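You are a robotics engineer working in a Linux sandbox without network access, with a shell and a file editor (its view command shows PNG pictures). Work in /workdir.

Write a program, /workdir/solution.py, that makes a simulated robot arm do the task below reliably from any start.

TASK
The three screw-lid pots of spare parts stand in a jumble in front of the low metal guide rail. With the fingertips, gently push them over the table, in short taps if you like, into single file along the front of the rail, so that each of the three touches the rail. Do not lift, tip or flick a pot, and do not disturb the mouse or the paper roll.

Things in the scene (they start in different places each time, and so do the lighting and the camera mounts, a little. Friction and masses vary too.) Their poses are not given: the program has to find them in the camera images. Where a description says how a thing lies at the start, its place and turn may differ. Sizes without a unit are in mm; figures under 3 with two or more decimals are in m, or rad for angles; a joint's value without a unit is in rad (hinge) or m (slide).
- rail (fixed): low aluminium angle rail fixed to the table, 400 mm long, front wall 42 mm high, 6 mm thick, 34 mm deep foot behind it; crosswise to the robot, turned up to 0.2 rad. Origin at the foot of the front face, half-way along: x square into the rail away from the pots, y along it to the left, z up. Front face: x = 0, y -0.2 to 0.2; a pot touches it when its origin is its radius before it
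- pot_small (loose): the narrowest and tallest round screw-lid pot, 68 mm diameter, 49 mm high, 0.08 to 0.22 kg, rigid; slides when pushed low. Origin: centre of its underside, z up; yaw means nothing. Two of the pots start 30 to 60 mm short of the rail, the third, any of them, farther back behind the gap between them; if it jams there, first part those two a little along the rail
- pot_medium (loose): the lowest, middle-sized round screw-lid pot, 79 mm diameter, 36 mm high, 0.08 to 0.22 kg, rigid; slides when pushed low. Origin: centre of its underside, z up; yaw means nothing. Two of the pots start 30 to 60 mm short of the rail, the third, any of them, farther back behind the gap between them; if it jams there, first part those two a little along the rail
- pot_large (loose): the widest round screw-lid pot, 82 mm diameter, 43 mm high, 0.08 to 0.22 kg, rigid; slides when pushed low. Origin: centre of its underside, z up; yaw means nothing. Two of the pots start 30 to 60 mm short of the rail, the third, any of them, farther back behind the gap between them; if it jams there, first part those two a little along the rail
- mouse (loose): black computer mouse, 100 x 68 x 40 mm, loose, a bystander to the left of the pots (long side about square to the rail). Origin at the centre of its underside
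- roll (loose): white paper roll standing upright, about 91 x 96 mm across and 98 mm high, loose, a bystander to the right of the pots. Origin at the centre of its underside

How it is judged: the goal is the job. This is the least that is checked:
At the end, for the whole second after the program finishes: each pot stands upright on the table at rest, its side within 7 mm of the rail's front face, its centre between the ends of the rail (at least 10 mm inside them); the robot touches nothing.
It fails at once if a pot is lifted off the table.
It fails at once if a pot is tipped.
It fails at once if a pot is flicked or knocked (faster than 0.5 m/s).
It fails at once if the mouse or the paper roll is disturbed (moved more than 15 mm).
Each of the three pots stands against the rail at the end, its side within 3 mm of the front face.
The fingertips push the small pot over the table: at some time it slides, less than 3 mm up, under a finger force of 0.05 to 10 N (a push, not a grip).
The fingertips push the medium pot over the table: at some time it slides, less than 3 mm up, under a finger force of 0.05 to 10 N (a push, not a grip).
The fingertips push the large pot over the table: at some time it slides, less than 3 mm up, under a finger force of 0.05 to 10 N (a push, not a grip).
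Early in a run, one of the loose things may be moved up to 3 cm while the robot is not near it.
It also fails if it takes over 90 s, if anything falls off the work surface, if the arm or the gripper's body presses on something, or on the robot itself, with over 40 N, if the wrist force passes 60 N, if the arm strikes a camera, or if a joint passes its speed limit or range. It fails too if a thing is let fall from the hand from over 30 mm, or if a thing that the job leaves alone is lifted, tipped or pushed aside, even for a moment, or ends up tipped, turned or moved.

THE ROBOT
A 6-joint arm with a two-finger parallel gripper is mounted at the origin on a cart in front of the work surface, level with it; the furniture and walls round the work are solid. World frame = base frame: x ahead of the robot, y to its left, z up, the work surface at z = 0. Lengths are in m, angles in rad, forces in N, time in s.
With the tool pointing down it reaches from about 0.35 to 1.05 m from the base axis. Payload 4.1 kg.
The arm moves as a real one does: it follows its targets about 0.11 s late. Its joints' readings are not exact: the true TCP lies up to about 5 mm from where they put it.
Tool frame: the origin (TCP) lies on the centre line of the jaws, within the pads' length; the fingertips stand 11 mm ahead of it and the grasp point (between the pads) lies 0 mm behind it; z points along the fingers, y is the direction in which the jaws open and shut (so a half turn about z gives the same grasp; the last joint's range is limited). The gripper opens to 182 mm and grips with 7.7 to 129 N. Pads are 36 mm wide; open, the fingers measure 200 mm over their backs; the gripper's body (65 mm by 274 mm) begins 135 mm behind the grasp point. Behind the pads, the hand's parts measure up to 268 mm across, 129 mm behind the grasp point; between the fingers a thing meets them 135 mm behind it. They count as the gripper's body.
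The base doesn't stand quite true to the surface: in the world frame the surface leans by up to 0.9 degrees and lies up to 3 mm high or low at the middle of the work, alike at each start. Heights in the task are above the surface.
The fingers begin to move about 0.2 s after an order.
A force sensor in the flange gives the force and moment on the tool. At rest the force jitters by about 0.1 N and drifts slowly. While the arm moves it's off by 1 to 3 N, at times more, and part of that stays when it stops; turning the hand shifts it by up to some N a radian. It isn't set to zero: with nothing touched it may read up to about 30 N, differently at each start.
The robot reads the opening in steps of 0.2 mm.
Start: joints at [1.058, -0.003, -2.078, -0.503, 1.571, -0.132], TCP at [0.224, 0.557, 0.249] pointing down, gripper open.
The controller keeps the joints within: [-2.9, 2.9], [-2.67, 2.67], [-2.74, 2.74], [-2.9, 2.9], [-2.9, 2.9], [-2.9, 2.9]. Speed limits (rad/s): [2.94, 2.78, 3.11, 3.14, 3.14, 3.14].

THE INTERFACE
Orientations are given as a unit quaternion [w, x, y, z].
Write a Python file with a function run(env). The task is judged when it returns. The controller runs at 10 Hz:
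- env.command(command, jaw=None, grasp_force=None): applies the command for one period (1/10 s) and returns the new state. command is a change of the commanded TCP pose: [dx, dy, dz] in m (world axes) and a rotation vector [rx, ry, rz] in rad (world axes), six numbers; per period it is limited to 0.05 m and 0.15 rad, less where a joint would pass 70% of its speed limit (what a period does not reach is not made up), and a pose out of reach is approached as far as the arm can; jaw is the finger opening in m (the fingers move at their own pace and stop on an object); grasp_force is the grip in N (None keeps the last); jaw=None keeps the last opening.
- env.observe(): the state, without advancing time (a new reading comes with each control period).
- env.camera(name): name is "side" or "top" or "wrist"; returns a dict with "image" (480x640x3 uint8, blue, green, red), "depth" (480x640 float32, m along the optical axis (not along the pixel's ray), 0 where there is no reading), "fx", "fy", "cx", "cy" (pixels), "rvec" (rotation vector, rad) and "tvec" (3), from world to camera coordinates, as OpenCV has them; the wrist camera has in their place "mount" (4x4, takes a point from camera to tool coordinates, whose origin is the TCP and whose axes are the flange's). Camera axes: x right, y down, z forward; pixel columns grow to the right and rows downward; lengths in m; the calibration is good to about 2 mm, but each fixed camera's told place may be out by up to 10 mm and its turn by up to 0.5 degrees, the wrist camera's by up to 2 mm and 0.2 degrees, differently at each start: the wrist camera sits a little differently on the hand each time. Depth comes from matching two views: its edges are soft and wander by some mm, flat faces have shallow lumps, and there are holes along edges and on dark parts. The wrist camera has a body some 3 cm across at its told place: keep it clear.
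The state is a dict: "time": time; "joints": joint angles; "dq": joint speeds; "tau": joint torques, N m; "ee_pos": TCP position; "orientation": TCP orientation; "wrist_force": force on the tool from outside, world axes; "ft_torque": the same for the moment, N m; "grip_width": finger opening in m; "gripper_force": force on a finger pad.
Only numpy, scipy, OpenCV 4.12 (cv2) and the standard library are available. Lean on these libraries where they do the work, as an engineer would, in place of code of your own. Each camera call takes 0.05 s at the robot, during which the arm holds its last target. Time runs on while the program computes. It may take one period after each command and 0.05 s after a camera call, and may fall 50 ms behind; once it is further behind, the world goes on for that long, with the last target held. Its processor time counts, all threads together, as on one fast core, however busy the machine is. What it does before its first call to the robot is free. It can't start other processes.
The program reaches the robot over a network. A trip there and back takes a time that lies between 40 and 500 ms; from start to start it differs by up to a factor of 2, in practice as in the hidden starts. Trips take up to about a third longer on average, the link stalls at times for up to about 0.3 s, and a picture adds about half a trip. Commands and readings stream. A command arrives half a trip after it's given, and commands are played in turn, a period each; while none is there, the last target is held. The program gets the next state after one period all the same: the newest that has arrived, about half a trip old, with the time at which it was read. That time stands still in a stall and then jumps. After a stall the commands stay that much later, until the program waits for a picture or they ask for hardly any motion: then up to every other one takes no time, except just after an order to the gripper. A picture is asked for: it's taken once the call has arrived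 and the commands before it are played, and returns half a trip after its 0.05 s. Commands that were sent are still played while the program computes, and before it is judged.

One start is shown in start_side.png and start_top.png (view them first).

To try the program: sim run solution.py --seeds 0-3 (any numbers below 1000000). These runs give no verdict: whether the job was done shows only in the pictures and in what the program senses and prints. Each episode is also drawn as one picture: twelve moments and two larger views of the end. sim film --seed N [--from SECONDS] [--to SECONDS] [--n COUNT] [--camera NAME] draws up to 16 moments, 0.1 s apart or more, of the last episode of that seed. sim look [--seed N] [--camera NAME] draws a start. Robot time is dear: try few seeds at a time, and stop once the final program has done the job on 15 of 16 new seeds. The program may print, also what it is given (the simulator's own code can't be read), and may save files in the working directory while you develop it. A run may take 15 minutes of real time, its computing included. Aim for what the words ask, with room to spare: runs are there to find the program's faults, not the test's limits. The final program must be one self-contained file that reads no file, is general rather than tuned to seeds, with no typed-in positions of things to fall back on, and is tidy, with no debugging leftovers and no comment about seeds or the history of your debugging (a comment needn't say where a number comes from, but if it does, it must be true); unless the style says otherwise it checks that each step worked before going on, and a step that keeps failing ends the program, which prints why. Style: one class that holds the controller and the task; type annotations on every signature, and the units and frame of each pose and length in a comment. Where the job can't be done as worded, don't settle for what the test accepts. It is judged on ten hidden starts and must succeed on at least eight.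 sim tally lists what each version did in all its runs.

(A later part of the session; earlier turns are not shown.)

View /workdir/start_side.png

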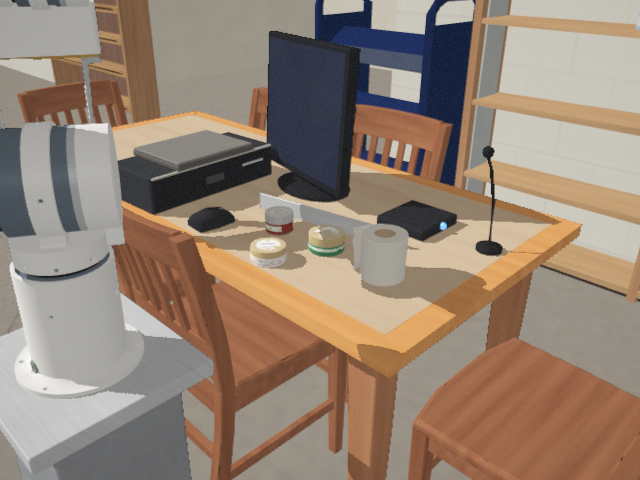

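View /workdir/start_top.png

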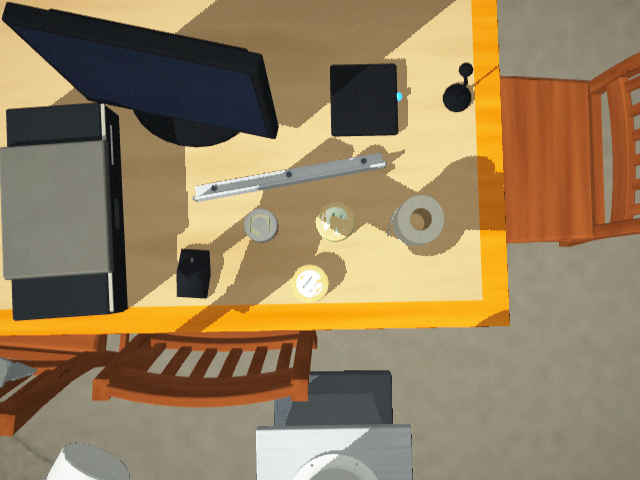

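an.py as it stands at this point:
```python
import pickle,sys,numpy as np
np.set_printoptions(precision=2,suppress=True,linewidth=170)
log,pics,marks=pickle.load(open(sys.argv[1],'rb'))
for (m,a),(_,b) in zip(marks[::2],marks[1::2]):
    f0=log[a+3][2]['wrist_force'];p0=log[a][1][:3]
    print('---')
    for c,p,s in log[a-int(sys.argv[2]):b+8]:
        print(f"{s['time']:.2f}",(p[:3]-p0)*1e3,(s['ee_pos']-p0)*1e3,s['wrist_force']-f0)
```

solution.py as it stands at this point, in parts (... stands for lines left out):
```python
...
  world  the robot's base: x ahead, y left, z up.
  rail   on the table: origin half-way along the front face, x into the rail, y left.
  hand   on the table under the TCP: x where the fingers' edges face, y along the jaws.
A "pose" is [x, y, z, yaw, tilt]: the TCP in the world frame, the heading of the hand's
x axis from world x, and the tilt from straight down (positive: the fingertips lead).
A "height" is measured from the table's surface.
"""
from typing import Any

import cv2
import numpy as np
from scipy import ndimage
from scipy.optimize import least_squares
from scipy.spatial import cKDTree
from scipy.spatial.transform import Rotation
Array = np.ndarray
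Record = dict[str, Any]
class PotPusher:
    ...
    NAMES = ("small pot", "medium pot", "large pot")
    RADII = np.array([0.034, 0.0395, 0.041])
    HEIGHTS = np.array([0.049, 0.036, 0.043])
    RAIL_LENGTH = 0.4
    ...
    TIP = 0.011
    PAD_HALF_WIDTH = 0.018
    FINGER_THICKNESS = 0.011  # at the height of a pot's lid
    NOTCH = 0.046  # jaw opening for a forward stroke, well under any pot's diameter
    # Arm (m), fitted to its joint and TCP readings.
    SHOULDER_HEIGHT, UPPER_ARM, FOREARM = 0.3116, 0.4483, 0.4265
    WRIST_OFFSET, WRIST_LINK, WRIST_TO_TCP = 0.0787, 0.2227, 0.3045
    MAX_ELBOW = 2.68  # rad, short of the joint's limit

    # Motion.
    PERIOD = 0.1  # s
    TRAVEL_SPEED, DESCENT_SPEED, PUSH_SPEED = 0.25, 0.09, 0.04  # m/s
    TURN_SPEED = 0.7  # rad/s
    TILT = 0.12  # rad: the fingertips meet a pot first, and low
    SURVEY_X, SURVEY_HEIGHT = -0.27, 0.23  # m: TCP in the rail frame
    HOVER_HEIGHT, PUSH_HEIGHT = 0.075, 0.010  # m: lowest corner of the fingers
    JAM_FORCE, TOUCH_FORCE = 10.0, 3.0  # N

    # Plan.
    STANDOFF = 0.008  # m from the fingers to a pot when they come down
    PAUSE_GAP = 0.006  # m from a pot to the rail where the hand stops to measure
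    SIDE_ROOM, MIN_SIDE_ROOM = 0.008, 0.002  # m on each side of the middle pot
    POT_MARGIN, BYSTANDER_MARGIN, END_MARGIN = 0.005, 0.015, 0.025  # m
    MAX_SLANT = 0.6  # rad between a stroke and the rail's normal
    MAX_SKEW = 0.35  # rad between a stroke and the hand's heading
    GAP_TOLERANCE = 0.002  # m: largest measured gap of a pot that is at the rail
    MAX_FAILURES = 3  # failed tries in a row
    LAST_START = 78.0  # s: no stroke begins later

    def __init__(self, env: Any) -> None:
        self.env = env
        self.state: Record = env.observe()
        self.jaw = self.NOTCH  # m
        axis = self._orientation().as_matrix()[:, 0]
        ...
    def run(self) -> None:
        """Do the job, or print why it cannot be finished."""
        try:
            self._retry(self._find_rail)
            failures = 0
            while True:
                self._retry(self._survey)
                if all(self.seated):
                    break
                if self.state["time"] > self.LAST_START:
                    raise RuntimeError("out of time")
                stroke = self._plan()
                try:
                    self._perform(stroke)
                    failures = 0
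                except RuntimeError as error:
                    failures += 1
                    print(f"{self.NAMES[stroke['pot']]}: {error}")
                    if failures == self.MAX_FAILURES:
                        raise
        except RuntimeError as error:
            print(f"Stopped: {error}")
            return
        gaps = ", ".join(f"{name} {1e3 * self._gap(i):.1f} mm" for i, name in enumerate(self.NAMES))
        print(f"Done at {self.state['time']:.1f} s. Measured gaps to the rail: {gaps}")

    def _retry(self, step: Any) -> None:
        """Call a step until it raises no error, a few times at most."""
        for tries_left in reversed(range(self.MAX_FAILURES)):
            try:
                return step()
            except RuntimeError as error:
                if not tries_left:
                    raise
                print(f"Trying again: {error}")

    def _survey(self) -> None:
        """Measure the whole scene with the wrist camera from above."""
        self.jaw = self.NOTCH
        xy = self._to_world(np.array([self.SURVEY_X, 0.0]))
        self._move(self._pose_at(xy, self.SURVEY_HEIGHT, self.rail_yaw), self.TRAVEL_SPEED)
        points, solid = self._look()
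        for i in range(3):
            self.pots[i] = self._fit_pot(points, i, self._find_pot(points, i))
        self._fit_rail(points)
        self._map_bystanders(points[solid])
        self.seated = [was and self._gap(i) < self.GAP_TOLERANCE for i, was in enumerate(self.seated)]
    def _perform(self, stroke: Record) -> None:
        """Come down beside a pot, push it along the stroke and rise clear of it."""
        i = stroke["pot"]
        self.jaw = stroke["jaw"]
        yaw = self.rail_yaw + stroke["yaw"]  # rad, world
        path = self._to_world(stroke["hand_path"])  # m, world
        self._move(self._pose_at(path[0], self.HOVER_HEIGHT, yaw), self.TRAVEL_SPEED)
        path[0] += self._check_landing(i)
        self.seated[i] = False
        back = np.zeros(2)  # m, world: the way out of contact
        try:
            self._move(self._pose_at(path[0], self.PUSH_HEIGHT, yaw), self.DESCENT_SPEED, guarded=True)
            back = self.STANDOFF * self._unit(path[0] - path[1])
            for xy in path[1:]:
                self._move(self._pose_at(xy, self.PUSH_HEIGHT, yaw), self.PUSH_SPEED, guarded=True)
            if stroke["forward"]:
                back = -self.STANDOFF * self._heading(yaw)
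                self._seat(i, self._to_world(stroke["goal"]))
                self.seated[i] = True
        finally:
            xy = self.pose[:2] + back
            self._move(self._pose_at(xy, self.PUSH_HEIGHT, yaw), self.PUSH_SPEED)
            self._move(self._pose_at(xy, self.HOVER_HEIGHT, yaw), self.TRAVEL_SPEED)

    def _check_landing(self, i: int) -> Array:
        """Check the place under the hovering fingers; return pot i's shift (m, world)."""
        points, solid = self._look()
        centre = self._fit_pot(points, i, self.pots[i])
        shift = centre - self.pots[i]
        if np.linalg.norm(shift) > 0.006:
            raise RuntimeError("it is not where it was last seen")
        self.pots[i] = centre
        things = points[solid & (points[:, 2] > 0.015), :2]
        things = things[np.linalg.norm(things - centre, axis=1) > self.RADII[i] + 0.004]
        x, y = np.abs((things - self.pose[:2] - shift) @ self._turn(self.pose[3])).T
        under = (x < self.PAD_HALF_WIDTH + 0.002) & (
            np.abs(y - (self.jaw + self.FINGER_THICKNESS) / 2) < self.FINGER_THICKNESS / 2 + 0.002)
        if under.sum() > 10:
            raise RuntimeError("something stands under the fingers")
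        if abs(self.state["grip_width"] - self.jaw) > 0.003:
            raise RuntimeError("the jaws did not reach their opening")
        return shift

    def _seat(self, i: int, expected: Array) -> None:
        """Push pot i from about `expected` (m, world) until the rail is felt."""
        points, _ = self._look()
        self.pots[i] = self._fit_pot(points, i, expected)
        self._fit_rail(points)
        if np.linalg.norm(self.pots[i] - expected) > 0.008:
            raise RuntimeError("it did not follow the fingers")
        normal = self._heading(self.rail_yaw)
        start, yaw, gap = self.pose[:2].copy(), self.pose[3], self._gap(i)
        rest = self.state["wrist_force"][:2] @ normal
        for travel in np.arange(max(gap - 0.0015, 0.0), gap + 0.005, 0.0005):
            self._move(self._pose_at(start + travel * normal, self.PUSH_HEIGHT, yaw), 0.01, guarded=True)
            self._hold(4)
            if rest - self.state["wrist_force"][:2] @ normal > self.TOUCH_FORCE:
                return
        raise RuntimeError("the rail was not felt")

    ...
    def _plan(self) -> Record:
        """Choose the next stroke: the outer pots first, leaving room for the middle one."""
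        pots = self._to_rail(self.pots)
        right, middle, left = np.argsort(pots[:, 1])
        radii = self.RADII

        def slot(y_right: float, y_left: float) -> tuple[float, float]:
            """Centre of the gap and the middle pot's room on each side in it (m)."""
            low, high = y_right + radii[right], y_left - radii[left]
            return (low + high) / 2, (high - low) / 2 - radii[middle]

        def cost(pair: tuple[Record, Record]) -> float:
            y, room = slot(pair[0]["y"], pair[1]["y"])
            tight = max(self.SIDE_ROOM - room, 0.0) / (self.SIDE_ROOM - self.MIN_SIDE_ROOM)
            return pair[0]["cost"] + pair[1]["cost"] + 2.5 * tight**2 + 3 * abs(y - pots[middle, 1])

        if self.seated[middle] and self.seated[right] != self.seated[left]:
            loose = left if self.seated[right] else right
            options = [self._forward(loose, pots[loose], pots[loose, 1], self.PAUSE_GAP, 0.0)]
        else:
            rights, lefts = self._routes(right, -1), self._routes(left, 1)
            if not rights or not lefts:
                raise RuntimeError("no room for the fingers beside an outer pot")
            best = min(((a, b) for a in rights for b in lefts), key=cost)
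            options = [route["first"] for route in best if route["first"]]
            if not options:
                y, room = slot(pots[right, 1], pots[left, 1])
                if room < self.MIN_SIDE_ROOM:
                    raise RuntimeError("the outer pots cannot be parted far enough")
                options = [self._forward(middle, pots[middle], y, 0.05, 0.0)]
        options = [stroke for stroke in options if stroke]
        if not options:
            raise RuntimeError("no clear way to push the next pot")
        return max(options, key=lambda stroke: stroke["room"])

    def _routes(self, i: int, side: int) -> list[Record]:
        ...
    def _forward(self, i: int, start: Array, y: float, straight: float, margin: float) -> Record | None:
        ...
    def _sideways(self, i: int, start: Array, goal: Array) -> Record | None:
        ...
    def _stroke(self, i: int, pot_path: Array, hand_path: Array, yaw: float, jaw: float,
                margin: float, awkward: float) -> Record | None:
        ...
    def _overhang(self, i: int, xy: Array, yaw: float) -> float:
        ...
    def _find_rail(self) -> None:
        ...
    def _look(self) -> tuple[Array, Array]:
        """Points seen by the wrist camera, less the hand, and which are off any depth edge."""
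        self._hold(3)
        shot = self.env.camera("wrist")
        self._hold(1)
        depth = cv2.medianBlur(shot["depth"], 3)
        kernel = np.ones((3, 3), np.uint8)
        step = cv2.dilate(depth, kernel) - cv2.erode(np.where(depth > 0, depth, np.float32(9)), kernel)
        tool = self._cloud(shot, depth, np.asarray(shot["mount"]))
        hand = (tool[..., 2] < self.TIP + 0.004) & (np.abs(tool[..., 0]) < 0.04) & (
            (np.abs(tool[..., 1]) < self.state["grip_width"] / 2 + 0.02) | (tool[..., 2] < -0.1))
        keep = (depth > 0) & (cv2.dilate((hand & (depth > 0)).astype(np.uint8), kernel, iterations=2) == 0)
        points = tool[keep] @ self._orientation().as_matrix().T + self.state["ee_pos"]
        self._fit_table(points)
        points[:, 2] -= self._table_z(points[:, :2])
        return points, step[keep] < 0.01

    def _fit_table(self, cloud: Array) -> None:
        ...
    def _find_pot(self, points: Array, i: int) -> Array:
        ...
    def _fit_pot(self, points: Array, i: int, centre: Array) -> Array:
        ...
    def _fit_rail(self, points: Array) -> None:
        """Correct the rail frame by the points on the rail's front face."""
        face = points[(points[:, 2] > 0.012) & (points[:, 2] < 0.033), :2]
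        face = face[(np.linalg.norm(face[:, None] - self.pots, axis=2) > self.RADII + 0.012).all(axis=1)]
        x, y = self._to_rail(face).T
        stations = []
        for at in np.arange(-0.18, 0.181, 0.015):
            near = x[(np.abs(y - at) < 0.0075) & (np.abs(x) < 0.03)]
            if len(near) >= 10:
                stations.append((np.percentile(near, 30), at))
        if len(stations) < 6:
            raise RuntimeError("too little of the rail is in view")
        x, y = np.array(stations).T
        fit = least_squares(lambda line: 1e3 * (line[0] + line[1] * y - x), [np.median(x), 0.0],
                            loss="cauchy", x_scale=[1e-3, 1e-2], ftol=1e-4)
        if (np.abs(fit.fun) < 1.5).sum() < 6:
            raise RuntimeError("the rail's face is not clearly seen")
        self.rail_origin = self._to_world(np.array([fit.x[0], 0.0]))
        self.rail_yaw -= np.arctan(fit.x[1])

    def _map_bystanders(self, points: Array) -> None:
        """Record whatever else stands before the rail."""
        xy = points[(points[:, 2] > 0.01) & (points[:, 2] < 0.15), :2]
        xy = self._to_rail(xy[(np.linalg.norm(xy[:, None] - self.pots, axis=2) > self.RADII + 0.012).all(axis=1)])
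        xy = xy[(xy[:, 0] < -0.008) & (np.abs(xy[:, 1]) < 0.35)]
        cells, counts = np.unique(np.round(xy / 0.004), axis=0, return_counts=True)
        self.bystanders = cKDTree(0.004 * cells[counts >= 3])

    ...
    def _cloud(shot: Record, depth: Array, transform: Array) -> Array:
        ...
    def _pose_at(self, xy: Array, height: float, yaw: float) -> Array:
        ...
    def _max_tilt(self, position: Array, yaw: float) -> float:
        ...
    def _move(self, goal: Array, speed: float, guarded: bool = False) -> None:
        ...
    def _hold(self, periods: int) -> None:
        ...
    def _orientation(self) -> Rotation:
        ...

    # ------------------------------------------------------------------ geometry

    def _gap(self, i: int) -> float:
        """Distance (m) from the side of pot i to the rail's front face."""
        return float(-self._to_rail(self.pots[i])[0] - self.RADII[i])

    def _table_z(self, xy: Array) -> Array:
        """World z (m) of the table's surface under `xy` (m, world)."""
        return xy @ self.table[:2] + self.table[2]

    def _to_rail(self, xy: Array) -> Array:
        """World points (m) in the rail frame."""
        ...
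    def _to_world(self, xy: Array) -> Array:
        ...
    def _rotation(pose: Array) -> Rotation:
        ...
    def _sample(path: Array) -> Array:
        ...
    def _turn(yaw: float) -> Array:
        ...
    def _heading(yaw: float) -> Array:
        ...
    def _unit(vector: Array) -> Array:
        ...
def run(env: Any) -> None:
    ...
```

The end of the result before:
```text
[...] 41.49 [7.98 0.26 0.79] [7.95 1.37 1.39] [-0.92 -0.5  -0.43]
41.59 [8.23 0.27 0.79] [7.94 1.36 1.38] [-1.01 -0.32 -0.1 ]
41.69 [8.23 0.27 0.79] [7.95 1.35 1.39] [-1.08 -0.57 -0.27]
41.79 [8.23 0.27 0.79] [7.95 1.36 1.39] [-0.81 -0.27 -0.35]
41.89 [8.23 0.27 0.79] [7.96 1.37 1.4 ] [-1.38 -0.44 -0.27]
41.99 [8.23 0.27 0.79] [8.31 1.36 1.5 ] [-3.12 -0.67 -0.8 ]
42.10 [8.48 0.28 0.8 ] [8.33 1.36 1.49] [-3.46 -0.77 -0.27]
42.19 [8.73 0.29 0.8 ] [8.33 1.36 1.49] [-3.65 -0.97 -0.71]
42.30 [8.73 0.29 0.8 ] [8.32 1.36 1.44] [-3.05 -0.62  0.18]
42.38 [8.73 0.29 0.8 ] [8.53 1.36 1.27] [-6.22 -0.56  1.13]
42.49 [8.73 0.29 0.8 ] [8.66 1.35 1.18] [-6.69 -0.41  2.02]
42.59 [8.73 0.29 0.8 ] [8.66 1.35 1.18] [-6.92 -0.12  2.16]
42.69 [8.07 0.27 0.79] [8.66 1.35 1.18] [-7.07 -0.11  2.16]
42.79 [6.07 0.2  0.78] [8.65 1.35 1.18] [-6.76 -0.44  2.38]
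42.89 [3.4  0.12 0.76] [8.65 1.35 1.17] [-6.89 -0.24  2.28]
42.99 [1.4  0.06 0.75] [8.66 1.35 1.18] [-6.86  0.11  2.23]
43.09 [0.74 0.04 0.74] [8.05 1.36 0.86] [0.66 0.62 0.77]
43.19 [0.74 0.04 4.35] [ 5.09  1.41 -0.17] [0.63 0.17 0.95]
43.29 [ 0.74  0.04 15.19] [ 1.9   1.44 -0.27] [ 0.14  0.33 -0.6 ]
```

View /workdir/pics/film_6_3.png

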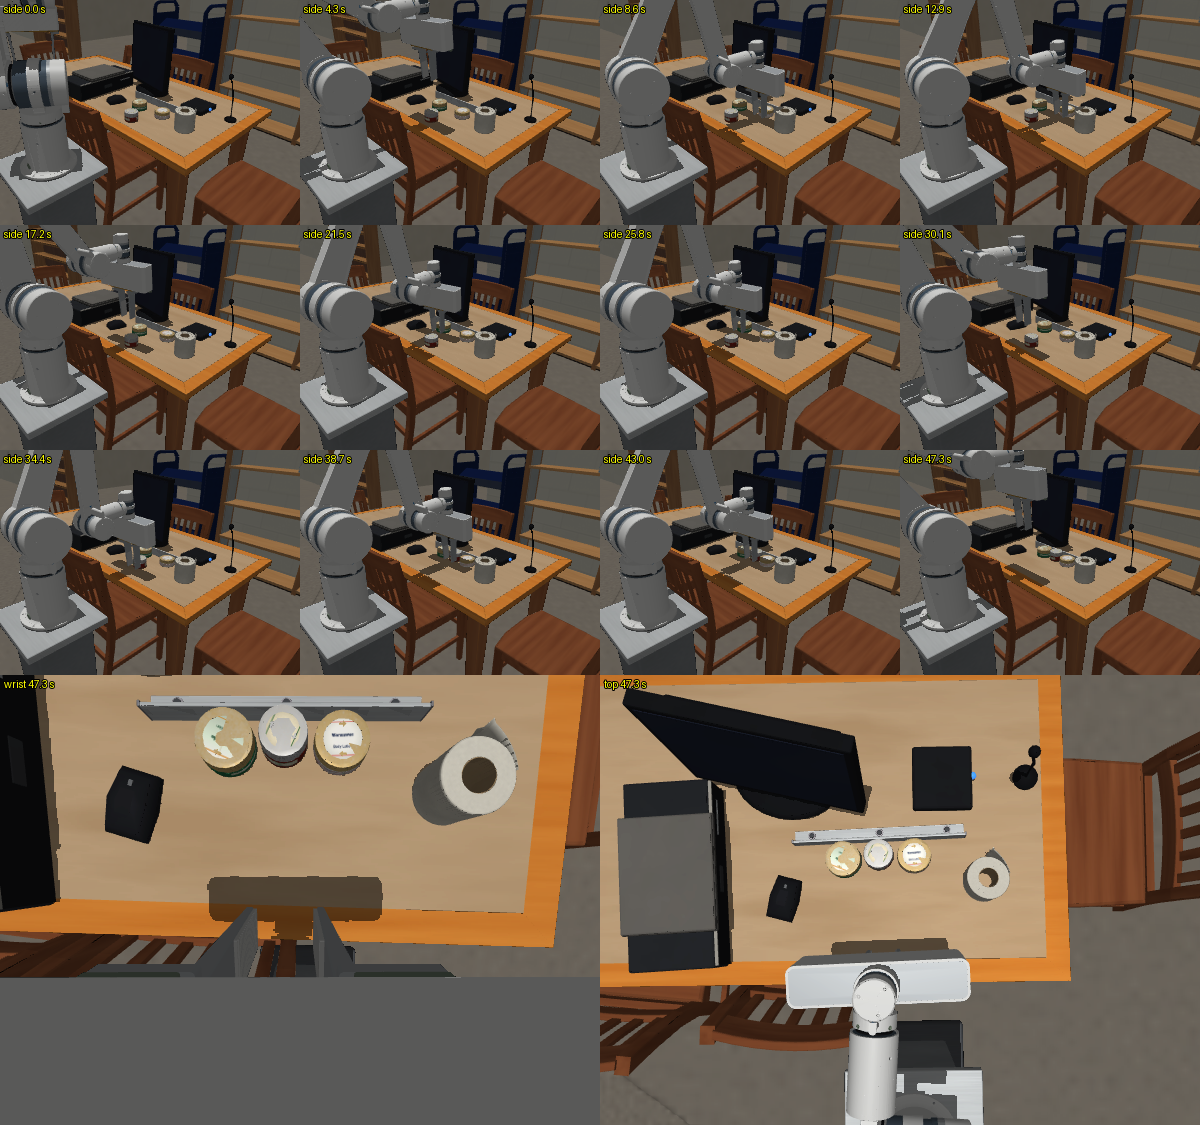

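```bash
cd /workdir; cat > an2.py <<'E'
import pickle,sys,numpy as np
np.set_printoptions(precision=1,suppress=True,linewidth=170)
log,pics,marks=pickle.load(open(sys.argv[1],'rb'))
for n,k,c in pics:
    if n=='wrist' and .06<log[k-1][1][2]<.12:
        p0=log[k+3][1][:3]*[1,1,0];print('---')
        for c,p,s in log[k-10:k+22]: print(f"{s['time']:.2f}",(p[:3]-p0)*1e3,round(p[4],3),(s['ee_pos']-p0)*1e3,s['joints'][2].round(3))
E
python3 an2.py data/r1706944.pkl
```

```text
---
4.44 [-70.2  37.9 172.7] 0.12 [-93.3  53.7 215.3] -2.551
4.54 [-56.2  30.3 154.8] 0.12 [-80.   46.2 196.7] -2.555
4.64 [-42.1  22.7 136.9] 0.12 [-67.1  38.6 176.9] -2.555
4.73 [-28.1  15.1 119. ] 0.12 [-57.8  32.  156.8] -2.555
4.83 [-15.8   8.5 103.3] 0.12 [-47.9  25.5 137.9] -2.549
4.92 [-7.   3.8 92.1] 0.12 [-34.3  18.1 120.1] -2.534
5.04 [-1.7  0.9 85.4] 0.12 [-20.4  10.4 101. ] -2.513
5.13 [ 0.  -0.  83.2] 0.12 [-12.6   5.9  89.6] -2.499
5.23 [ 0.  -0.  83.2] 0.12 [-7.1  2.8 82.2] -2.489
5.33 [ 0.  -0.  83.2] 0.12 [-3.6  1.3 80.7] -2.483
5.80 [ 0.  -0.  83.2] 0.12 [-0.4  0.7 82.8] -2.479
5.89 [ 0.  -0.  83.2] 0.12 [-0.3  0.6 82.9] -2.479
5.98 [ 0.  -0.  82.1] 0.12 [-0.   0.6 83.3] -2.479
6.09 [ 0.   0.  78.8] 0.12 [ 0.1  0.6 83.7] -2.479
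6.19 [-0.   0.  73.4] 0.12 [ 1.6  0.3 85. ] -2.479
6.30 [-0.1  0.  65.7] 0.12 [ 3.4 -0.  84.2] -2.479
6.40 [-0.2  0.  57. ] 0.12 [ 4.3 -0.2 78.5] -2.479
6.49 [-0.2  0.1 48.3] 0.12 [ 5.  -0.3 71. ] -2.479
6.60 [-0.3  0.1 39.5] 0.12 [ 5.4 -0.4 60.9] -2.479
6.69 [-0.3  0.1 31.9] 0.12 [ 4.7 -0.3 52.1] -2.481
6.80 [-0.4  0.1 26.4] 0.12 [ 4.4 -0.2 42.4] -2.483
6.90 [-0.4  0.1 23.1] 0.12 [ 3.   0.  33.9] -2.484
6.99 [-0.4  0.1 22. ] 0.12 [ 1.3  0.3 27.8] -2.487
7.09 [ 0.1  0.1 22. ] 0.12 [ 0.3  0.5 24. ] -2.488
7.19 [ 1.5  0.2 22.1] 0.12 [ 0.2  0.5 22.8] -2.488
7.29 [ 3.9  0.2 22.1] 0.12 [ 0.3  0.5 22.8] -2.488
7.32 [ 7.2  0.3 22.1] 0.12 [ 0.3  0.5 22.8] -2.488
7.49 [11.   0.4 22.1] 0.12 [ 0.6  0.5 22.3] -2.487
7.59 [14.8  0.5 22.2] 0.12 [ 4.5 -0.2 22.4] -2.478
7.69 [18.7  0.7 22.2] 0.12 [ 9.6 -1.1 22.8] -2.466
7.79 [22.5  0.8 22.2] 0.12 [14.1 -2.  23. ] -2.455
7.89 [26.3  0.9 22.3] 0.12 [18.1 -2.7 23. ] -2.445
---
16.92 [-64.1 -40.5 171.3] 0.12 [-90.5 -57.2 209.6] -2.574
17.02 [-51.3 -32.4 153.6] 0.12 [-77.7 -48.6 189.9] -2.578
17.12 [-38.5 -24.3 135.8] 0.12 [-66.6 -40.5 170.1] -2.578
17.22 [-25.7 -16.2 118.1] 0.12 [-59.  -33.3 150.2] -2.577
17.32 [-14.6  -9.1 102.6] 0.12 [-47.9 -24.9 129.1] -2.568
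17.43 [-6.6 -4.  91.6] 0.12 [-35.5 -17.2 111.9] -2.551
17.52 [-1.8 -1.  84.9] 0.12 [-25.1 -10.5  96. ] -2.533
17.62 [-0.2  0.1 82.7] 0.12 [-17.6  -5.5  84. ] -2.518
17.73 [-0.2  0.1 82.7] 0.12 [-12.6  -2.5  77.3] -2.507
17.82 [-0.2  0.1 82.7] 0.12 [-7.5 -1.  77.5] -2.5
18.27 [-0.2  0.1 82.7] 0.12 [-0.8 -0.4 82.2] -2.492
18.38 [-0.2  0.1 82.7] 0.12 [-0.6 -0.4 82.4] -2.492
18.48 [-0.1  0.  81.7] 0.12 [-0.5 -0.1 82.5] -2.492
18.58 [ 0.   0.  78.5] 0.12 [-0.2  0.3 82.9] -2.492
18.68 [ 0.2 -0.1 73.1] 0.12 [ 1.3  0.5 84.3] -2.492
18.78 [ 0.5 -0.2 65.6] 0.12 [ 3.   0.8 83.4] -2.492
18.88 [ 0.9 -0.3 57.1] 0.12 [ 3.7  0.9 78.4] -2.492
18.97 [ 1.2 -0.4 48.5] 0.12 [ 4.2  0.9 70.9] -2.492
19.07 [ 1.6 -0.5 40. ] 0.12 [ 4.7  1.  60.7] -2.492
19.18 [ 1.9 -0.6 32.5] 0.12 [ 5.1  1.  51. ] -2.492
19.28 [ 2.1 -0.7 27.2] 0.12 [ 5.3  1.1 42.4] -2.492
19.38 [ 2.2 -0.7 24. ] 0.12 [ 5.   1.1 35.1] -2.492
19.47 [ 2.3 -0.7 22.9] 0.12 [ 4.5  1.  29.4] -2.492
19.57 [ 2.7 -0.6 22.9] 0.12 [ 2.9  0.9 24.9] -2.494
19.68 [ 4.1 -0.1 22.9] 0.12 [ 2.5  0.9 23.6] -2.495
19.77 [ 6.4  0.6 23. ] 0.12 [ 2.6  0.9 23.6] -2.495
19.88 [ 9.6  1.6 23. ] 0.12 [ 2.5  0.9 23.6] -2.495
19.98 [13.2  2.8 23. ] 0.12 [ 3.3  0.9 23.3] -2.493
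20.07 [16.9  4.  23.1] 0.12 [ 7.1  1.3 23.3] -2.484
20.18 [20.5  5.2 23.1] 0.12 [12.9  1.8 23.7] -2.47
20.27 [24.2  6.3 23.1] 0.12 [17.1  2.1 23.8] -2.46
20.38 [27.8  7.5 23.2] 0.12 [21.2  3.4 23.9] -2.449
---
29.68 [  2.2  -7.4 195.5] 0.12 [  3.   -9.9 231.8] -2.576
29.79 [  1.8  -5.9 172.5] 0.117 [  3.4 -10.  216.3] -2.606
29.88 [  1.3  -4.5 149.6] 0.077 [  3.4 -10.  198.7] -2.638
29.98 [  0.9  -3.  126.6] 0.041 [  1.5 -10.1 175. ] -2.671
30.08 [  0.5  -1.7 106.5] 0.013 [ -0.5  -8.7 150.7] -2.681
30.18 [ 0.2 -0.8 92.1] -0.004 [ -0.6  -7.3 128.2] -2.681
30.28 [ 0.  -0.2 83.5] -0.014 [ -1.7  -5.9 107.2] -2.681
30.38 [-0.  -0.  80.7] -0.017 [-2.8 -4.9 91.3] -2.681
30.49 [-0.  -0.  80.7] -0.017 [-3.5 -4.2 81.2] -2.681
30.59 [-0.  -0.  80.7] -0.017 [-2.8 -3.2 78.6] -2.681
31.04 [-0.  -0.  80.7] -0.017 [-1.7  0.4 79.8] -2.681
31.13 [-0.  -0.  80.7] -0.017 [-1.7  0.5 79.8] -2.681
31.23 [-0.  -0.  79.6] -0.018 [-1.5  0.5 80.1] -2.681
31.34 [ 0.   0.  76.3] -0.021 [-1.2  0.5 80.4] -2.681
31.43 [ 0.   0.  70.8] -0.027 [ 0.2  0.5 81.2] -2.681
31.53 [ 0.   0.1 63.2] -0.033 [ 0.8  0.5 79. ] -2.681
31.63 [ 0.   0.1 54.4] -0.041 [ 0.4  0.6 73.1] -2.681
31.74 [ 0.1  0.2 45.7] -0.047 [-0.3  0.3 63.9] -2.681
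31.83 [ 0.1  0.3 37. ] -0.052 [-0.6  0.3 55.6] -2.681
31.93 [ 0.1  0.3 29.3] -0.056 [-0.8  0.4 46.6] -2.681
32.03 [ 0.1  0.3 23.9] -0.059 [-0.9  0.5 37.9] -2.681
32.14 [ 0.1  0.4 20.6] -0.06 [-1.2  0.5 29.3] -2.681
32.23 [ 0.1  0.4 19.5] -0.06 [-1.5  0.6 23.9] -2.681
32.33 [ 0.6  0.4 19.5] -0.059 [-1.5  0.6 20.7] -2.681
32.43 [ 2.1  0.4 19.5] -0.054 [-0.6  0.7 19.7] -2.68
32.53 [ 4.6  0.5 19.6] -0.047 [ 1.5  0.6 20.7] -2.679
32.63 [ 8.   0.6 19.6] -0.037 [ 3.5  0.6 21.3] -2.679
32.73 [12.   0.7 19.7] -0.025 [ 5.9  0.5 21.3] -2.679
32.84 [15.9  0.8 19.7] -0.013 [ 9.2  0.4 21. ] -2.679
32.93 [19.9  0.9 19.8] -0.001 [12.5  0.3 20.7] -2.679
33.04 [23.8  1.  19.9] 0.012 [16.6  0.3 20.5] -2.679
33.14 [27.8  1.1 19.9] 0.025 [20.5  0.2 20.6] -2.679
```

```bash
cd /workdir; python3 - <<'E'
s=open('solution.py').read()
def rep(a,b):
    global s
    assert s.count(a)==1,a
    s=s.replace(a,b)
rep("""        self._move(self._pose_at(path[0], self.HOVER_HEIGHT, yaw), self.TRAVEL_SPEED)
        path[0] += self._check_landing(i)
""","""        lead = max(np.tan(self._pose_at(path[0], self.PUSH_HEIGHT, yaw)[4]), 0.0) * self._heading(yaw)
        above = path[0] - lead * (self.HOVER_HEIGHT - self.PUSH_HEIGHT)  # back along the fingers
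        self._move(self._pose_at(above, self.HOVER_HEIGHT, yaw), self.TRAVEL_SPEED)
        path[0] = self._check_landing(i, path[0])
""")
rep("back = -self.STANDOFF * self._heading(yaw)","back = -self.STANDOFF * self._heading(self.rail_yaw)")
rep('''    def _check_landing(self, i: int) -> Array:
        """Check the place under the hovering fingers; return pot i's shift (m, world)."""''',
'''    def _check_landing(self, i: int, landing: Array) -> Array:
        """Check and correct the place (m, world) where the fingers come down beside pot i."""''')
rep("""        self.pots[i] = centre
        things""","""        self.pots[i], landing = centre, landing + shift
        things""")
rep("(things - self.pose[:2] - shift)","(things - landing)")
rep("        return shift\n","        return landing\n")
rep("""        for travel in np.arange(max(gap - 0.0015, 0.0), gap + 0.005, 0.0005):
            self._move(self._pose_at(start + travel * normal, self.PUSH_HEIGHT, yaw), 0.01, guarded=True)
            self._hold(4)
            if rest - self.state["wrist_force"][:2] @ normal > self.TOUCH_FORCE:
                return
""","""        for travel in max(gap - 0.0008, 0.0) + self.TAP * np.arange(14):
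            self._move(self._pose_at(start + travel * normal, self.PUSH_HEIGHT, yaw), self.TAP_SPEED, guarded=True)
            for _ in range(5):
                self._hold(1)
                if rest - self.state["wrist_force"][:2] @ normal > self.TOUCH_FORCE:
                    return
""")
rep("TRAVEL_SPEED, DESCENT_SPEED, PUSH_SPEED = 0.25, 0.09, 0.04  # m/s","TRAVEL_SPEED, DESCENT_SPEED, PUSH_SPEED, TAP_SPEED = 0.25, 0.07, 0.04, 0.015  # m/s\n    TAP = 0.0003  # m: one step when feeling for the rail")
rep("10.0, 3.0  # N","10.0, 2.5  # N")
rep("""        self._hold(3)
        shot = self.env.camera("wrist")
""","""        self._hold(3)
        for _ in range(6):
            if np.abs(self.state["dq"]).max() > 0.02:
                self._hold(1)
        shot = self.env.camera("wrist")
""")
open('solution.py','w').write(s)
E
cat solution.py tail.py > dev.py; sim run dev.py --seeds 4-6
```

```text
seed 4: ran (48.62 s)
  peaks (forces smoothed over 0.04 s; joint_speed as a share of its limit): {'wrist_N': 5.91, 'joint_speed': 0.35}
  printed:
    t=4.4 pots [[-82.3, 69.9], [-220.1, 7.7], [-75.5, -76.0]] rail [ 0.6773 -0.0524] -0.167 [False, False, False]
       plan 2 fwd yaw -0.175 goal [-47. -84.] room 34.8 start [ 0.534 -0.094]
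       seat t=12.8 gap 8.7 off [-2.7 -0.3]
    t=16.4 pots [[-81.9, 69.5], [-221.3, 7.8], [-40.8, -83.8]] rail [ 0.6775 -0.0525] -0.167 [False, False, True]
       plan 0 fwd yaw 0.175 goal [-40.   85.5] room 31.6 start [0.557 0.028]
       seat t=26.3 gap 8.7 off [-2.7 -0.9]
    t=30.0 pots [[-33.8, 84.4], [-220.4, 7.5], [-39.7, -84.7]] rail [ 0.6769 -0.0524] -0.167 [True, False, True]
       plan 1 fwd yaw 0.0 goal [-45.5   3.3] room 7.7 start [0.402 0.002]
       seat t=43.3 gap 8.9 off [-2.5 -1.1]
    Done at 47.0 s. Measured gaps to the rail: small pot 0.3 mm, medium pot 0.0 mm, large pot -0.9 mm
    final [[-34.3, 85.5], [-39.5, 3.2], [-40.1, -83.7]] q3 -2.681
    /workdir/data/r1726431.pkl
seed 5: ran (45.73 s)
  peaks (forces smoothed over 0.04 s; joint_speed as a share of its limit): {'wrist_N': 7.82, 'joint_speed': 0.37}
  printed:
    t=3.6 pots [[-94.2, -69.1], [-92.6, 71.5], [-220.7, 16.7]] rail [0.6775 0.0439] -0.087 [False, False, False]
       plan 0 fwd yaw 0.0 goal [-40.  -77.1] room 28.4 start [ 0.527 -0.011]
       seat t=12.8 gap 7.8 off [-1.6 -1.1]
    t=16.4 pots [[-33.4, -80.0], [-92.8, 71.3], [-220.1, 15.7]] rail [0.6769 0.0439] -0.088 [True, False, False]
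       plan 1 fwd yaw 0.35 goal [-45.5  91.3] room 15.4 start [0.535 0.108]
       seat t=25.7 gap 7.6 off [-0.7 -1.6]
    t=29.1 pots [[-33.5, -79.7], [-39.4, 90.6], [-218.9, 14.2]] rail [0.6775 0.0439] -0.089 [True, True, False]
       plan 2 fwd yaw 0.0 goal [-47.    2.7] room 7.7 start [0.4   0.084]
       seat t=40.9 gap 7.7 off [-1.8 -0.8]
    Done at 44.3 s. Measured gaps to the rail: small pot -0.7 mm, medium pot -0.3 mm, large pot -0.9 mm
    final [[-33.3, -79.7], [-39.2, 90.7], [-40.1, 0.5]] q3 -2.681
    /workdir/data/r1724247.pkl
seed 6: ran (49.48 s)
  peaks (forces smoothed over 0.04 s; joint_speed as a share of its limit): {'wrist_N': 4.96, 'joint_speed': 0.39}
  printed:
    t=4.1 pots [[-80.1, -72.5], [-228.9, 23.5], [-74.0, 81.6]] rail [0.6476 0.0008] -0.05 [False, False, False]
       plan 0 fwd yaw -0.175 goal [-40.  -84.5] room 52.9 start [ 0.515 -0.055]
       seat t=12.9 gap 9.1 off [-4.  -0.7]
    t=16.7 pots [[-34.2, -85.6], [-230.7, 21.3], [-73.9, 81.2]] rail [0.6479 0.0008] -0.048 [True, False, False]
       plan 2 fwd yaw 0.0 goal [-47.   85.2] room 35.4 start [0.518 0.087]
       seat t=26.5 gap 8.0 off [-3.  -1.5]
    t=30.2 pots [[-33.6, -85.4], [-231.2, 21.4], [-40.3, 85.9]] rail [0.6476 0.0008] -0.05 [True, False, True]
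       plan 1 fwd yaw 0.0 goal [-45.5  -3.3] room 8.8 start [0.357 0.038]
       seat t=44.2 gap 7.9 off [-2.7 -0.5]
    Done at 47.9 s. Measured gaps to the rail: small pot -0.0 mm, medium pot -0.4 mm, large pot -0.5 mm
    final [[-34.0, -85.6], [-39.1, -3.6], [-40.5, 85.3]] q3 -2.68
    /workdir/data/r1724888.pkl
seed 4 drawn, picture: /workdir/pics/film_9_4.png
seed 5 drawn, picture: /workdir/pics/film_9_5.png
seed 6 drawn, picture: /workdir/pics/film_9_6.png
3 run
```

View /workdir/pics/film_9_6.png

```bash
cd /workdir; python3 an2.py data/r1724888.pkl | awk 'NR%2==0||/---/'; python3 an.py data/r1724247.pkl 0 | awk '{print}' | tail -150 | awk 'NR%2==0||/---/'
```

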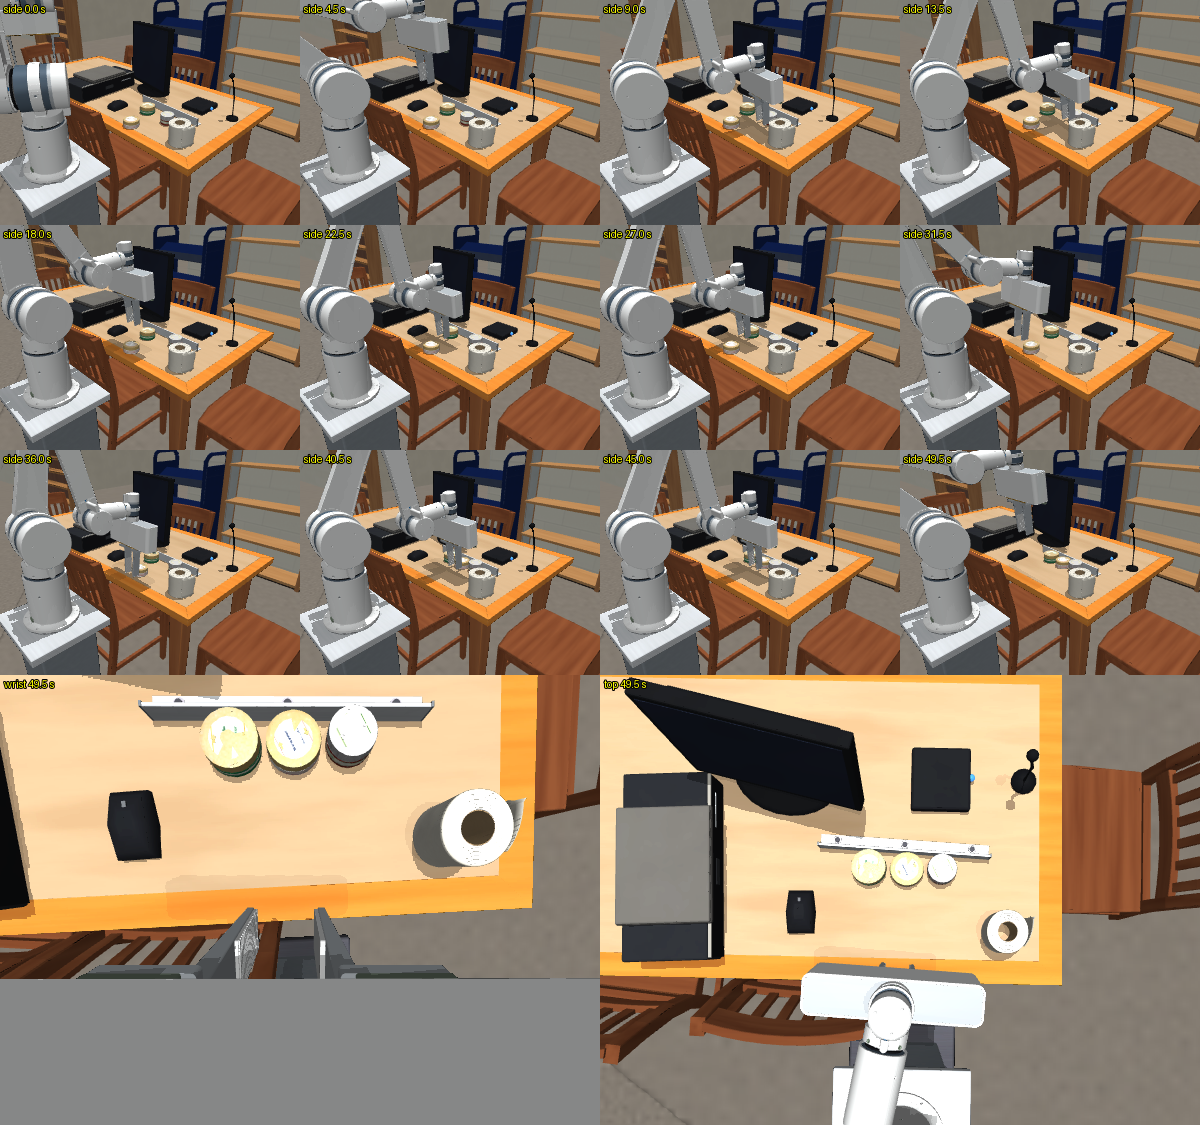

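```text
---
5.00 [-41.2  22.5 139.6] 0.12 [-79.1  46.2 201.4] -2.616
5.21 [-15.7   8.5 105.7] 0.12 [-52.2  31.7 160.9] -2.621
5.42 [-2.1  1.1 87.6] 0.12 [-30.9  19.  117.6] -2.609
5.62 [-0.4  0.2 85.4] 0.12 [-11.8   8.9  89.8] -2.58
5.81 [-0.4  0.2 85.4] 0.12 [-4.2  3.6 82.3] -2.567
6.49 [-0.4  0.2 85.4] 0.12 [-0.3  0.6 86.1] -2.562
6.69 [-0.3  0.1 84.5] 0.12 [-0.2  0.5 86.1] -2.561
6.89 [ 0.5 -0.2 77.7] 0.12 [-0.2  0.5 86.1] -2.561
7.08 [ 2.2 -0.9 65. ] 0.12 [ 2.3 -0.2 86.6] -2.561
7.28 [ 3.9 -1.6 51.4] 0.12 [ 3.1 -0.4 75.4] -2.561
7.49 [ 5.6 -2.3 37.9] 0.12 [ 3.7 -0.5 58.7] -2.561
7.69 [ 6.9 -2.9 27.7] 0.12 [ 4.  -0.7 44.4] -2.561
7.89 [ 7.4 -3.  24.3] 0.12 [ 5.8 -2.4 32. ] -2.557
8.08 [ 9.2 -3.6 24.3] 0.12 [ 6.9 -2.7 25.5] -2.554
8.29 [14.6 -5.4 24.3] 0.12 [ 8.2 -3.1 25.2] -2.552
8.48 [21.8 -7.7 24.4] 0.12 [13.6 -4.5 27.3] -2.543
---
17.78 [-17.1  -9.1 106.5] 0.12 [-67.2 -36.1 174.3] -2.62
17.98 [-2.3 -0.9 89.1] 0.12 [-44.2 -19.4 133. ] -2.607
18.18 [-0.4  0.1 86.9] 0.12 [-19.5  -5.3 101.9] -2.57
18.38 [-0.4  0.1 86.9] 0.12 [-5.8  2.2 84.7] -2.544
18.58 [-0.4  0.1 86.9] 0.12 [-1.8  1.6 85.7] -2.54
19.34 [-0.4  0.1 86.9] 0.12 [ 0.1  0.7 87.9] -2.539
19.53 [ 0.   0.  83.8] 0.12 [ 0.4  0.7 88.1] -2.539
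19.73 [ 1.3 -0.3 74.4] 0.12 [ 1.7  0.8 89.3] -2.539
19.94 [ 3.1 -0.6 61.8] 0.12 [ 3.5  0.8 83. ] -2.539
20.14 [ 4.9 -1.  49.3] 0.12 [ 4.1  0.8 68.7] -2.539
20.34 [ 6.6 -1.3 36.8] 0.12 [ 5.   0.8 56.5] -2.539
20.54 [ 8.  -1.6 27.4] 0.12 [ 4.2  0.8 48.4] -2.539
20.74 [ 8.4 -1.7 24.2] 0.12 [ 5.7  0.8 40.8] -2.539
20.93 [10.3 -1.4 24.2] 0.12 [ 4.7 -0.3 27.6] -2.537
21.14 [16.  -0.6 24.3] 0.12 [ 7.8 -1.4 24.5] -2.532
21.32 [23.5  0.5 24.4] 0.12 [ 9.9 -1.4 25.4] -2.529
---
31.07 [  3.2  -3.8 110.6] -0.091 [ 14.4 -14.8 178.2] -2.673
31.26 [ 0.3 -0.4 88.2] -0.131 [ 10.2  -9.6 142.6] -2.673
31.47 [-0.1 -0.  85.4] -0.136 [  4.6  -3.6 103.5] -2.673
31.67 [-0.1 -0.  85.4] -0.136 [ 2.1 -1.5 87.5] -2.673
31.87 [-0.1 -0.  85.4] -0.136 [ 0.6 -0.1 86. ] -2.677
32.60 [-0.1 -0.  85.4] -0.136 [ 0.1  0.4 86.1] -2.679
32.80 [-0.1 -0.  84.5] -0.137 [ 0.1  0.4 86.1] -2.679
33.00 [ 0.1  0.  77.6] -0.146 [ 0.3  0.4 86.2] -2.679
33.20 [ 0.4  0.1 64.6] -0.161 [ 2.1  0.1 84.9] -2.679
33.40 [ 0.7  0.1 50.8] -0.176 [ 1.2  0.  72.9] -2.679
33.60 [ 1.   0.2 37. ] -0.188 [ 0.7  0.7 58. ] -2.679
33.80 [ 1.2  0.2 26.6] -0.196 [ 1.   0.8 44.2] -2.679
34.00 [ 1.2  0.3 23.2] -0.198 [ 1.   0.9 31.3] -2.679
34.20 [ 3.2 -0.2 23.2] -0.193 [ 1.2  0.8 24.6] -2.679
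34.40 [ 8.9 -1.5 23.2] -0.178 [ 2.2  0.7 24.1] -2.679
34.60 [16.6 -3.2 23.2] -0.158 [ 5.8  0.3 24.1] -2.68
---
9.20 [0. 0. 0.] [-1.21  2.    0.74] [ 0.35 -0.58 -0.34]
9.40 [0. 0. 0.] [0.28 0.75 0.74] [ 0.37 -0.36 -0.5 ]
9.92 [0. 0. 0.] [0.25 0.62 0.7 ] [ 0.19 -0.25 -0.29]
10.12 [ 0.69 -0.06 -0.08] [0.25 0.62 0.71] [ 0.44 -0.26 -0.17]
10.32 [ 2.77 -0.25 -0.34] [1.06 0.46 0.68] [-0.27 -0.71 -0.56]
10.51 [ 5.37 -0.48 -0.65] [3.37 0.04 0.36] [-0.52 -0.3  -0.19]
10.71 [ 6.76 -0.6  -0.82] [ 5.85 -0.42  0.06] [-0.33 -0.5   0.18]
10.92 [ 6.93 -0.62 -0.84] [ 7.08 -0.65 -0.09] [-0.43 -0.56  0.41]
11.11 [ 6.93 -0.62 -0.84] [ 7.17 -0.68 -0.11] [-0.43 -0.65  0.29]
11.32 [ 6.93 -0.62 -0.84] [ 7.17 -0.67 -0.11] [-0.11 -0.67  0.28]
11.52 [ 7.23 -0.64 -0.84] [ 7.17 -0.67 -0.11] [-0.34 -0.58  0.26]
11.72 [ 7.23 -0.64 -0.84] [ 7.18 -0.67 -0.11] [-0.46 -0.83  0.55]
11.92 [ 7.23 -0.64 -0.84] [ 7.64 -0.75  0.02] [-1.17 -1.04 -0.41]
12.12 [ 7.53 -0.67 -0.84] [ 7.68 -0.76 -0.04] [-0.61 -0.52  0.51]
12.32 [ 7.53 -0.67 -0.84] [ 7.44 -0.72 -0.56] [ 0.1  -0.59 -0.4 ]
12.51 [ 7.53 -0.67 -0.84] [ 7.44 -0.72 -0.56] [-0.23 -0.71 -0.43]
12.72 [ 7.83 -0.7  -0.83] [ 7.42 -0.85 -0.56] [ 0.17  0.22 -0.22]
12.92 [ 7.83 -0.7  -0.83] [ 7.9  -1.12 -0.3 ] [-3.65  0.17 -1.1 ]
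13.11 [ 5.17 -0.46 -0.85] [ 7.9  -1.12 -0.3 ] [-3.86  0.19 -1.38]
13.31 [ 0.52 -0.06 -0.89] [ 7.87 -1.11 -0.3 ] [-1.9  -0.08 -0.92]
13.52 [-0.14  0.    2.72] [ 1.59  0.04 -1.59] [ 0.36 -0.88 -1.22]
---
22.04 [0. 0. 0.] [-0.11  0.35  0.74] [ 0.33 -0.52  0.2 ]
22.57 [0. 0. 0.] [0.2  0.43 0.71] [0. 0. 0.]
22.77 [ 0.17 -0.02 -0.  ] [0.19 0.43 0.7 ] [0.17 0.13 0.33]
22.97 [ 1.54 -0.14 -0.03] [0.2  0.43 0.71] [-0.51  0.02  0.06]
23.17 [ 4.09 -0.36 -0.09] [2.14 0.56 0.75] [-0.48 -0.4  -0.14]
23.37 [ 6.14 -0.54 -0.14] [4.55 0.73 0.6 ] [-0.61 -0.34  0.71]
23.57 [ 6.82 -0.6  -0.16] [6.35 0.84 0.59] [-0.33  0.    0.48]
23.77 [ 6.82 -0.6  -0.16] [6.81 0.88 0.57] [-0.11 -0.27  0.33]
23.97 [ 6.82 -0.6  -0.16] [6.81 0.88 0.57] [-0.49 -0.41  0.42]
24.17 [ 7.12 -0.63 -0.15] [6.81 0.88 0.57] [-0.4  -0.19  0.32]
24.37 [ 7.12 -0.63 -0.15] [6.81 0.87 0.57] [-0.39 -0.77  0.15]
24.57 [ 7.12 -0.63 -0.15] [6.8  0.87 0.56] [-0.33 -0.47 -0.05]
24.77 [ 7.42 -0.66 -0.15] [7.4  0.92 0.77] [-1.22 -0.26 -0.38]
24.96 [ 7.42 -0.66 -0.15] [7.26 0.52 0.27] [-0.02  0.64  0.44]
25.17 [ 7.42 -0.66 -0.15] [ 7.38 -0.37  0.15] [-2.29  1.53  2.03]
25.37 [ 7.72 -0.68 -0.15] [ 7.39 -0.39  0.16] [-1.92  1.35  2.32]
25.57 [ 7.72 -0.68 -0.15] [ 7.39 -0.38  0.16] [-2.16  1.53  2.35]
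25.76 [ 7.72 -0.68 -0.15] [ 7.71 -0.36  0.32] [-7.13  0.89  0.97]
25.97 [ 5.06 -0.45 -0.17] [ 7.71 -0.36  0.32] [-6.99  1.11  1.03]
26.17 [ 0.41 -0.04 -0.2 ] [ 7.71 -0.36  0.32] [-7.43  1.28  0.77]
26.37 [-0.25  0.02  3.41] [ 3.86 -0.67 -0.89] [ 0.98  0.78 -0.45]
---
38.22 [0. 0. 0.] [-0.1   0.43  0.74] [ 0.01 -0.11  0.41]
38.74 [0. 0. 0.] [0.2  0.4  0.71] [0. 0. 0.]
38.94 [ 0.17 -0.02  0.01] [0.2  0.4  0.71] [-0.22 -0.05  0.18]
39.13 [ 1.55 -0.14  0.1 ] [0.2 0.4 0.7] [0.01 0.04 0.22]
39.34 [ 4.14 -0.37  0.27] [2.2  0.32 1.02] [-0.42  0.45  0.04]
39.54 [ 6.21 -0.55  0.4 ] [4.62 0.24 0.97] [0.02 0.21 0.85]
39.74 [ 6.9  -0.61  0.44] [6.53 0.17 1.11] [-0.13  0.03 -0.08]
39.93 [ 6.9  -0.61  0.44] [7.03 0.15 1.12] [ 0.06 -0.01  0.37]
40.14 [ 6.9  -0.61  0.44] [ 7.03 -0.8   1.04] [-1.33  1.16  0.06]
40.34 [ 7.19 -0.64  0.45] [ 7.04 -0.84  1.05] [-1.61  0.94 -0.03]
40.54 [ 7.19 -0.64  0.45] [ 7.04 -0.84  1.05] [-1.36  1.27  0.28]
40.74 [ 7.19 -0.64  0.45] [ 7.04 -0.84  1.05] [-1.52  1.14  0.18]
40.94 [ 7.49 -0.67  0.45] [ 7.33 -0.83  1.07] [-4.54  1.74  0.49]
41.13 [ 6.83 -0.61  0.44] [ 7.47 -0.64  0.89] [-5.58  1.29  3.63]
41.34 [ 2.18 -0.2   0.41] [ 7.5  -0.62  0.82] [-6.12  0.67  3.93]
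41.53 [-0.48  0.04  0.39] [ 6.66 -0.61  0.4 ] [ 1.35 -0.27  0.75]
41.74 [-0.48  0.04 14.83] [ 0.68 -0.38  0.01] [ 0.44  0.2  -0.15]
```

```bash
cd /workdir; python3 - <<'E'
s=open('solution.py').read()
def rep(a,b):
    global s
    assert s.count(a)==1,a
    s=s.replace(a,b)
a=s.index("        things = points[solid & (points[:, 2] > 0.015), :2]");b=s.index("        if abs(self.state[\"grip_width\"]")
s=s[:a]+'''        # The fingers hide the place itself, so look for anything unmapped around it.
        things = points[solid & (points[:, 2] > 0.015), :2]
        half_size = np.array([self.PAD_HALF_WIDTH, self.jaw / 2 + self.FINGER_THICKNESS]) + 0.025
        things = things[(np.abs((things - landing) @ self._turn(self.pose[3])) < half_size).all(axis=1)]
        things = self._to_rail(things[self._clear_of_pots(things, 0.007)])
        if ((things[:, 0] < -0.008) & (self.bystanders.query(things)[0] > 0.01)).sum() > 40:
            raise RuntimeError("something has moved close to the fingers")
'''+s[b:]
rep("face = face[(np.linalg.norm(face[:, None] - self.pots, axis=2) > self.RADII + 0.012).all(axis=1)]\n        x, y = self._to_rail(face).T","x, y = self._to_rail(face[self._clear_of_pots(face, 0.012)]).T")
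rep("xy = self._to_rail(xy[(np.linalg.norm(xy[:, None] - self.pots, axis=2) > self.RADII + 0.012).all(axis=1)])","xy = self._to_rail(xy[self._clear_of_pots(xy, 0.012)])")
rep('''    def _table_z(self''','''    def _clear_of_pots(self, xy: Array, margin: float) -> Array:
        """Which world points (m) lie more than `margin` (m) outside every pot."""
        return (np.linalg.norm(xy[:, None] - self.pots, axis=2) > self.RADII + margin).all(axis=1)

    def _table_z(self''')
rep("""        if self.seated[middle] and self.seated[right] != self.seated[left]:
            loose = left if self.seated[right] else right
            options = [self._forward(loose, pots[loose], pots[loose, 1], self.PAUSE_GAP, 0.0)]
""","""        if max(self._gap(i) for i in range(3)) < 0.02:  # in file already
            options = [self._forward(i, pots[i], pots[i, 1], self.PAUSE_GAP, -0.003)
                       for i in range(3) if not self.seated[i]]
""")
rep("0.005, 0.015, 0.025  # m","0.005, 0.015, 0.035  # m")
rep("LAST_START = 78.0","LAST_START = 70.0")
rep('''    def _retry(self, step: Any) -> None:
        """Call a step until it raises no error, a few times at most."""
        for tries_left in reversed(range(self.MAX_FAILURES)):
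            try:
                return step()
            except RuntimeError as error:
                if not tries_left:
                    raise
                print(f"Trying again: {error}")

    def _survey(self) -> None:
        """Measure the whole scene with the wrist camera from above."""
        self.jaw = self.NOTCH
        xy = self._to_world(np.array([self.SURVEY_X, 0.0]))
        self._move(self._pose_at(xy, self.SURVEY_HEIGHT, self.rail_yaw), self.TRAVEL_SPEED)
''','''    def _retry(self, tries: list[Callable[[], None]]) -> None:
        """Make the tries in turn until one works; the last one's error is passed on."""
        for attempt in tries[:-1]:
            try:
                return attempt()
            except RuntimeError as error:
                print(f"Trying again: {error}")
        return tries[-1]()

    def _survey(self, view: Array) -> None:
        """Measure the whole scene by wrist camera from `view`: x, y, height (m, rail frame)."""
        self.jaw = self.NOTCH
        self._move(self._pose_at(self._to_world(view[:2]), view[2], self.rail_yaw), self.TRAVEL_SPEED)
''')
rep("self._retry(self._find_rail)","self._retry([self._find_rail] * self.MAX_FAILURES)")
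rep("self._retry(self._survey)","self._retry([partial(self._survey, view) for view in self.VIEWS])")
rep("from typing import Any\n","from collections.abc import Callable\nfrom functools import partial\nfrom typing import Any\n")
rep("    SURVEY_X, SURVEY_HEIGHT = -0.27, 0.23  # m: TCP in the rail frame\n","    # Fingertip x, y and height (m, rail frame) for a survey; the later ones are second tries.\n    VIEWS = np.array([[-0.275, 0.0, 0.24], [-0.3, 0.03, 0.29], [-0.25, -0.03, 0.24]])\n")
open('solution.py','w').write(s)
E
cat > mc.py <<'E'
import numpy as np,sys,collections,time
from solution import *
class Env:
    def observe(s): return dict(ee_pos=np.zeros(3),orientation=np.array([0,1.,0,0]))
def scene(rng):
    p=PotPusher(Env());p.rail_origin=np.array([rng.uniform(.645,.69),rng.uniform(-.06,.07)]);p.rail_yaw=rng.uniform(-.2,.2)
    l,r,m=rng.permutation(3);R=p.RADII;P=np.zeros((5,2));sp=rng.uniform(.132,.16);c=rng.uniform(-.015,.015)
    P[l]=-R[l]-rng.uniform(.03,.06),c+sp/2;P[r]=-R[r]-rng.uniform(.03,.06),c-sp/2;P[m]=rng.uniform(-.235,-.205),c+rng.uniform(-.022,.022)
    P[3]=rng.uniform(-.18,-.09),rng.uniform(.21,.26);P[4]=rng.uniform(-.17,-.09),-rng.uniform(.225,.27)
    k=rng.integers(5);a=rng.uniform(0,6.3);P[k]+=.03*np.array([np.cos(a),np.sin(a)])
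    g=np.mgrid[-.05:.051:.004,-.05:.051:.004].reshape(2,-1).T
    p.bystanders=cKDTree(np.vstack([P[3]+g[abs(g[:,1])<.034],P[4]+g[np.hypot(*g.T)<.048]]))
    return p,P[:3]
if __name__=='__main__':
  C=collections.Counter();tm=0
  for seed in range(int(sys.argv[1]),int(sys.argv[2])):
    rng=np.random.default_rng(seed);p,P=scene(rng);P0=P.copy();seq=''
    try:
        while not all(p.seated):
            p.pots=p._to_world(P+rng.normal(0,.0006,(3,2)));t=time.time();s=p._plan();tm=max(tm,time.time()-t);i=s['pot']
            P[i]=s['goal']+rng.normal(0,.0013,2);p.seated[i]=s['forward'];seq+='F' if s['forward'] else 'S'
            if s['forward']: P[i,0]=-p.RADII[i]
            if len(seq)>6: raise RuntimeError('long')
        C[seq]+=1
    except RuntimeError as e:
        C[str(e)]+=1;print(seed,e,seq,(P0*1e3).round().tolist(),(P*1e3).round().tolist())
  print(C,tm)
E
export OMP_NUM_THREADS=1; for k in 0 1 2 3; do python3 mc.py ${k}000 ${k}200 & done; wait
```

```text
Counter({'FFF': 178, 'FSFF': 19, 'SFFF': 3}) 0.40944695472717285
Counter({'FFF': 177, 'FSFF': 20, 'SFFF': 3}) 0.4365053176879883
Counter({'FFF': 184, 'FSFF': 14, 'SFFF': 2}) 0.3900461196899414
Counter({'FFF': 176, 'FSFF': 23, 'SFFF': 1}) 0.4784688949584961
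```

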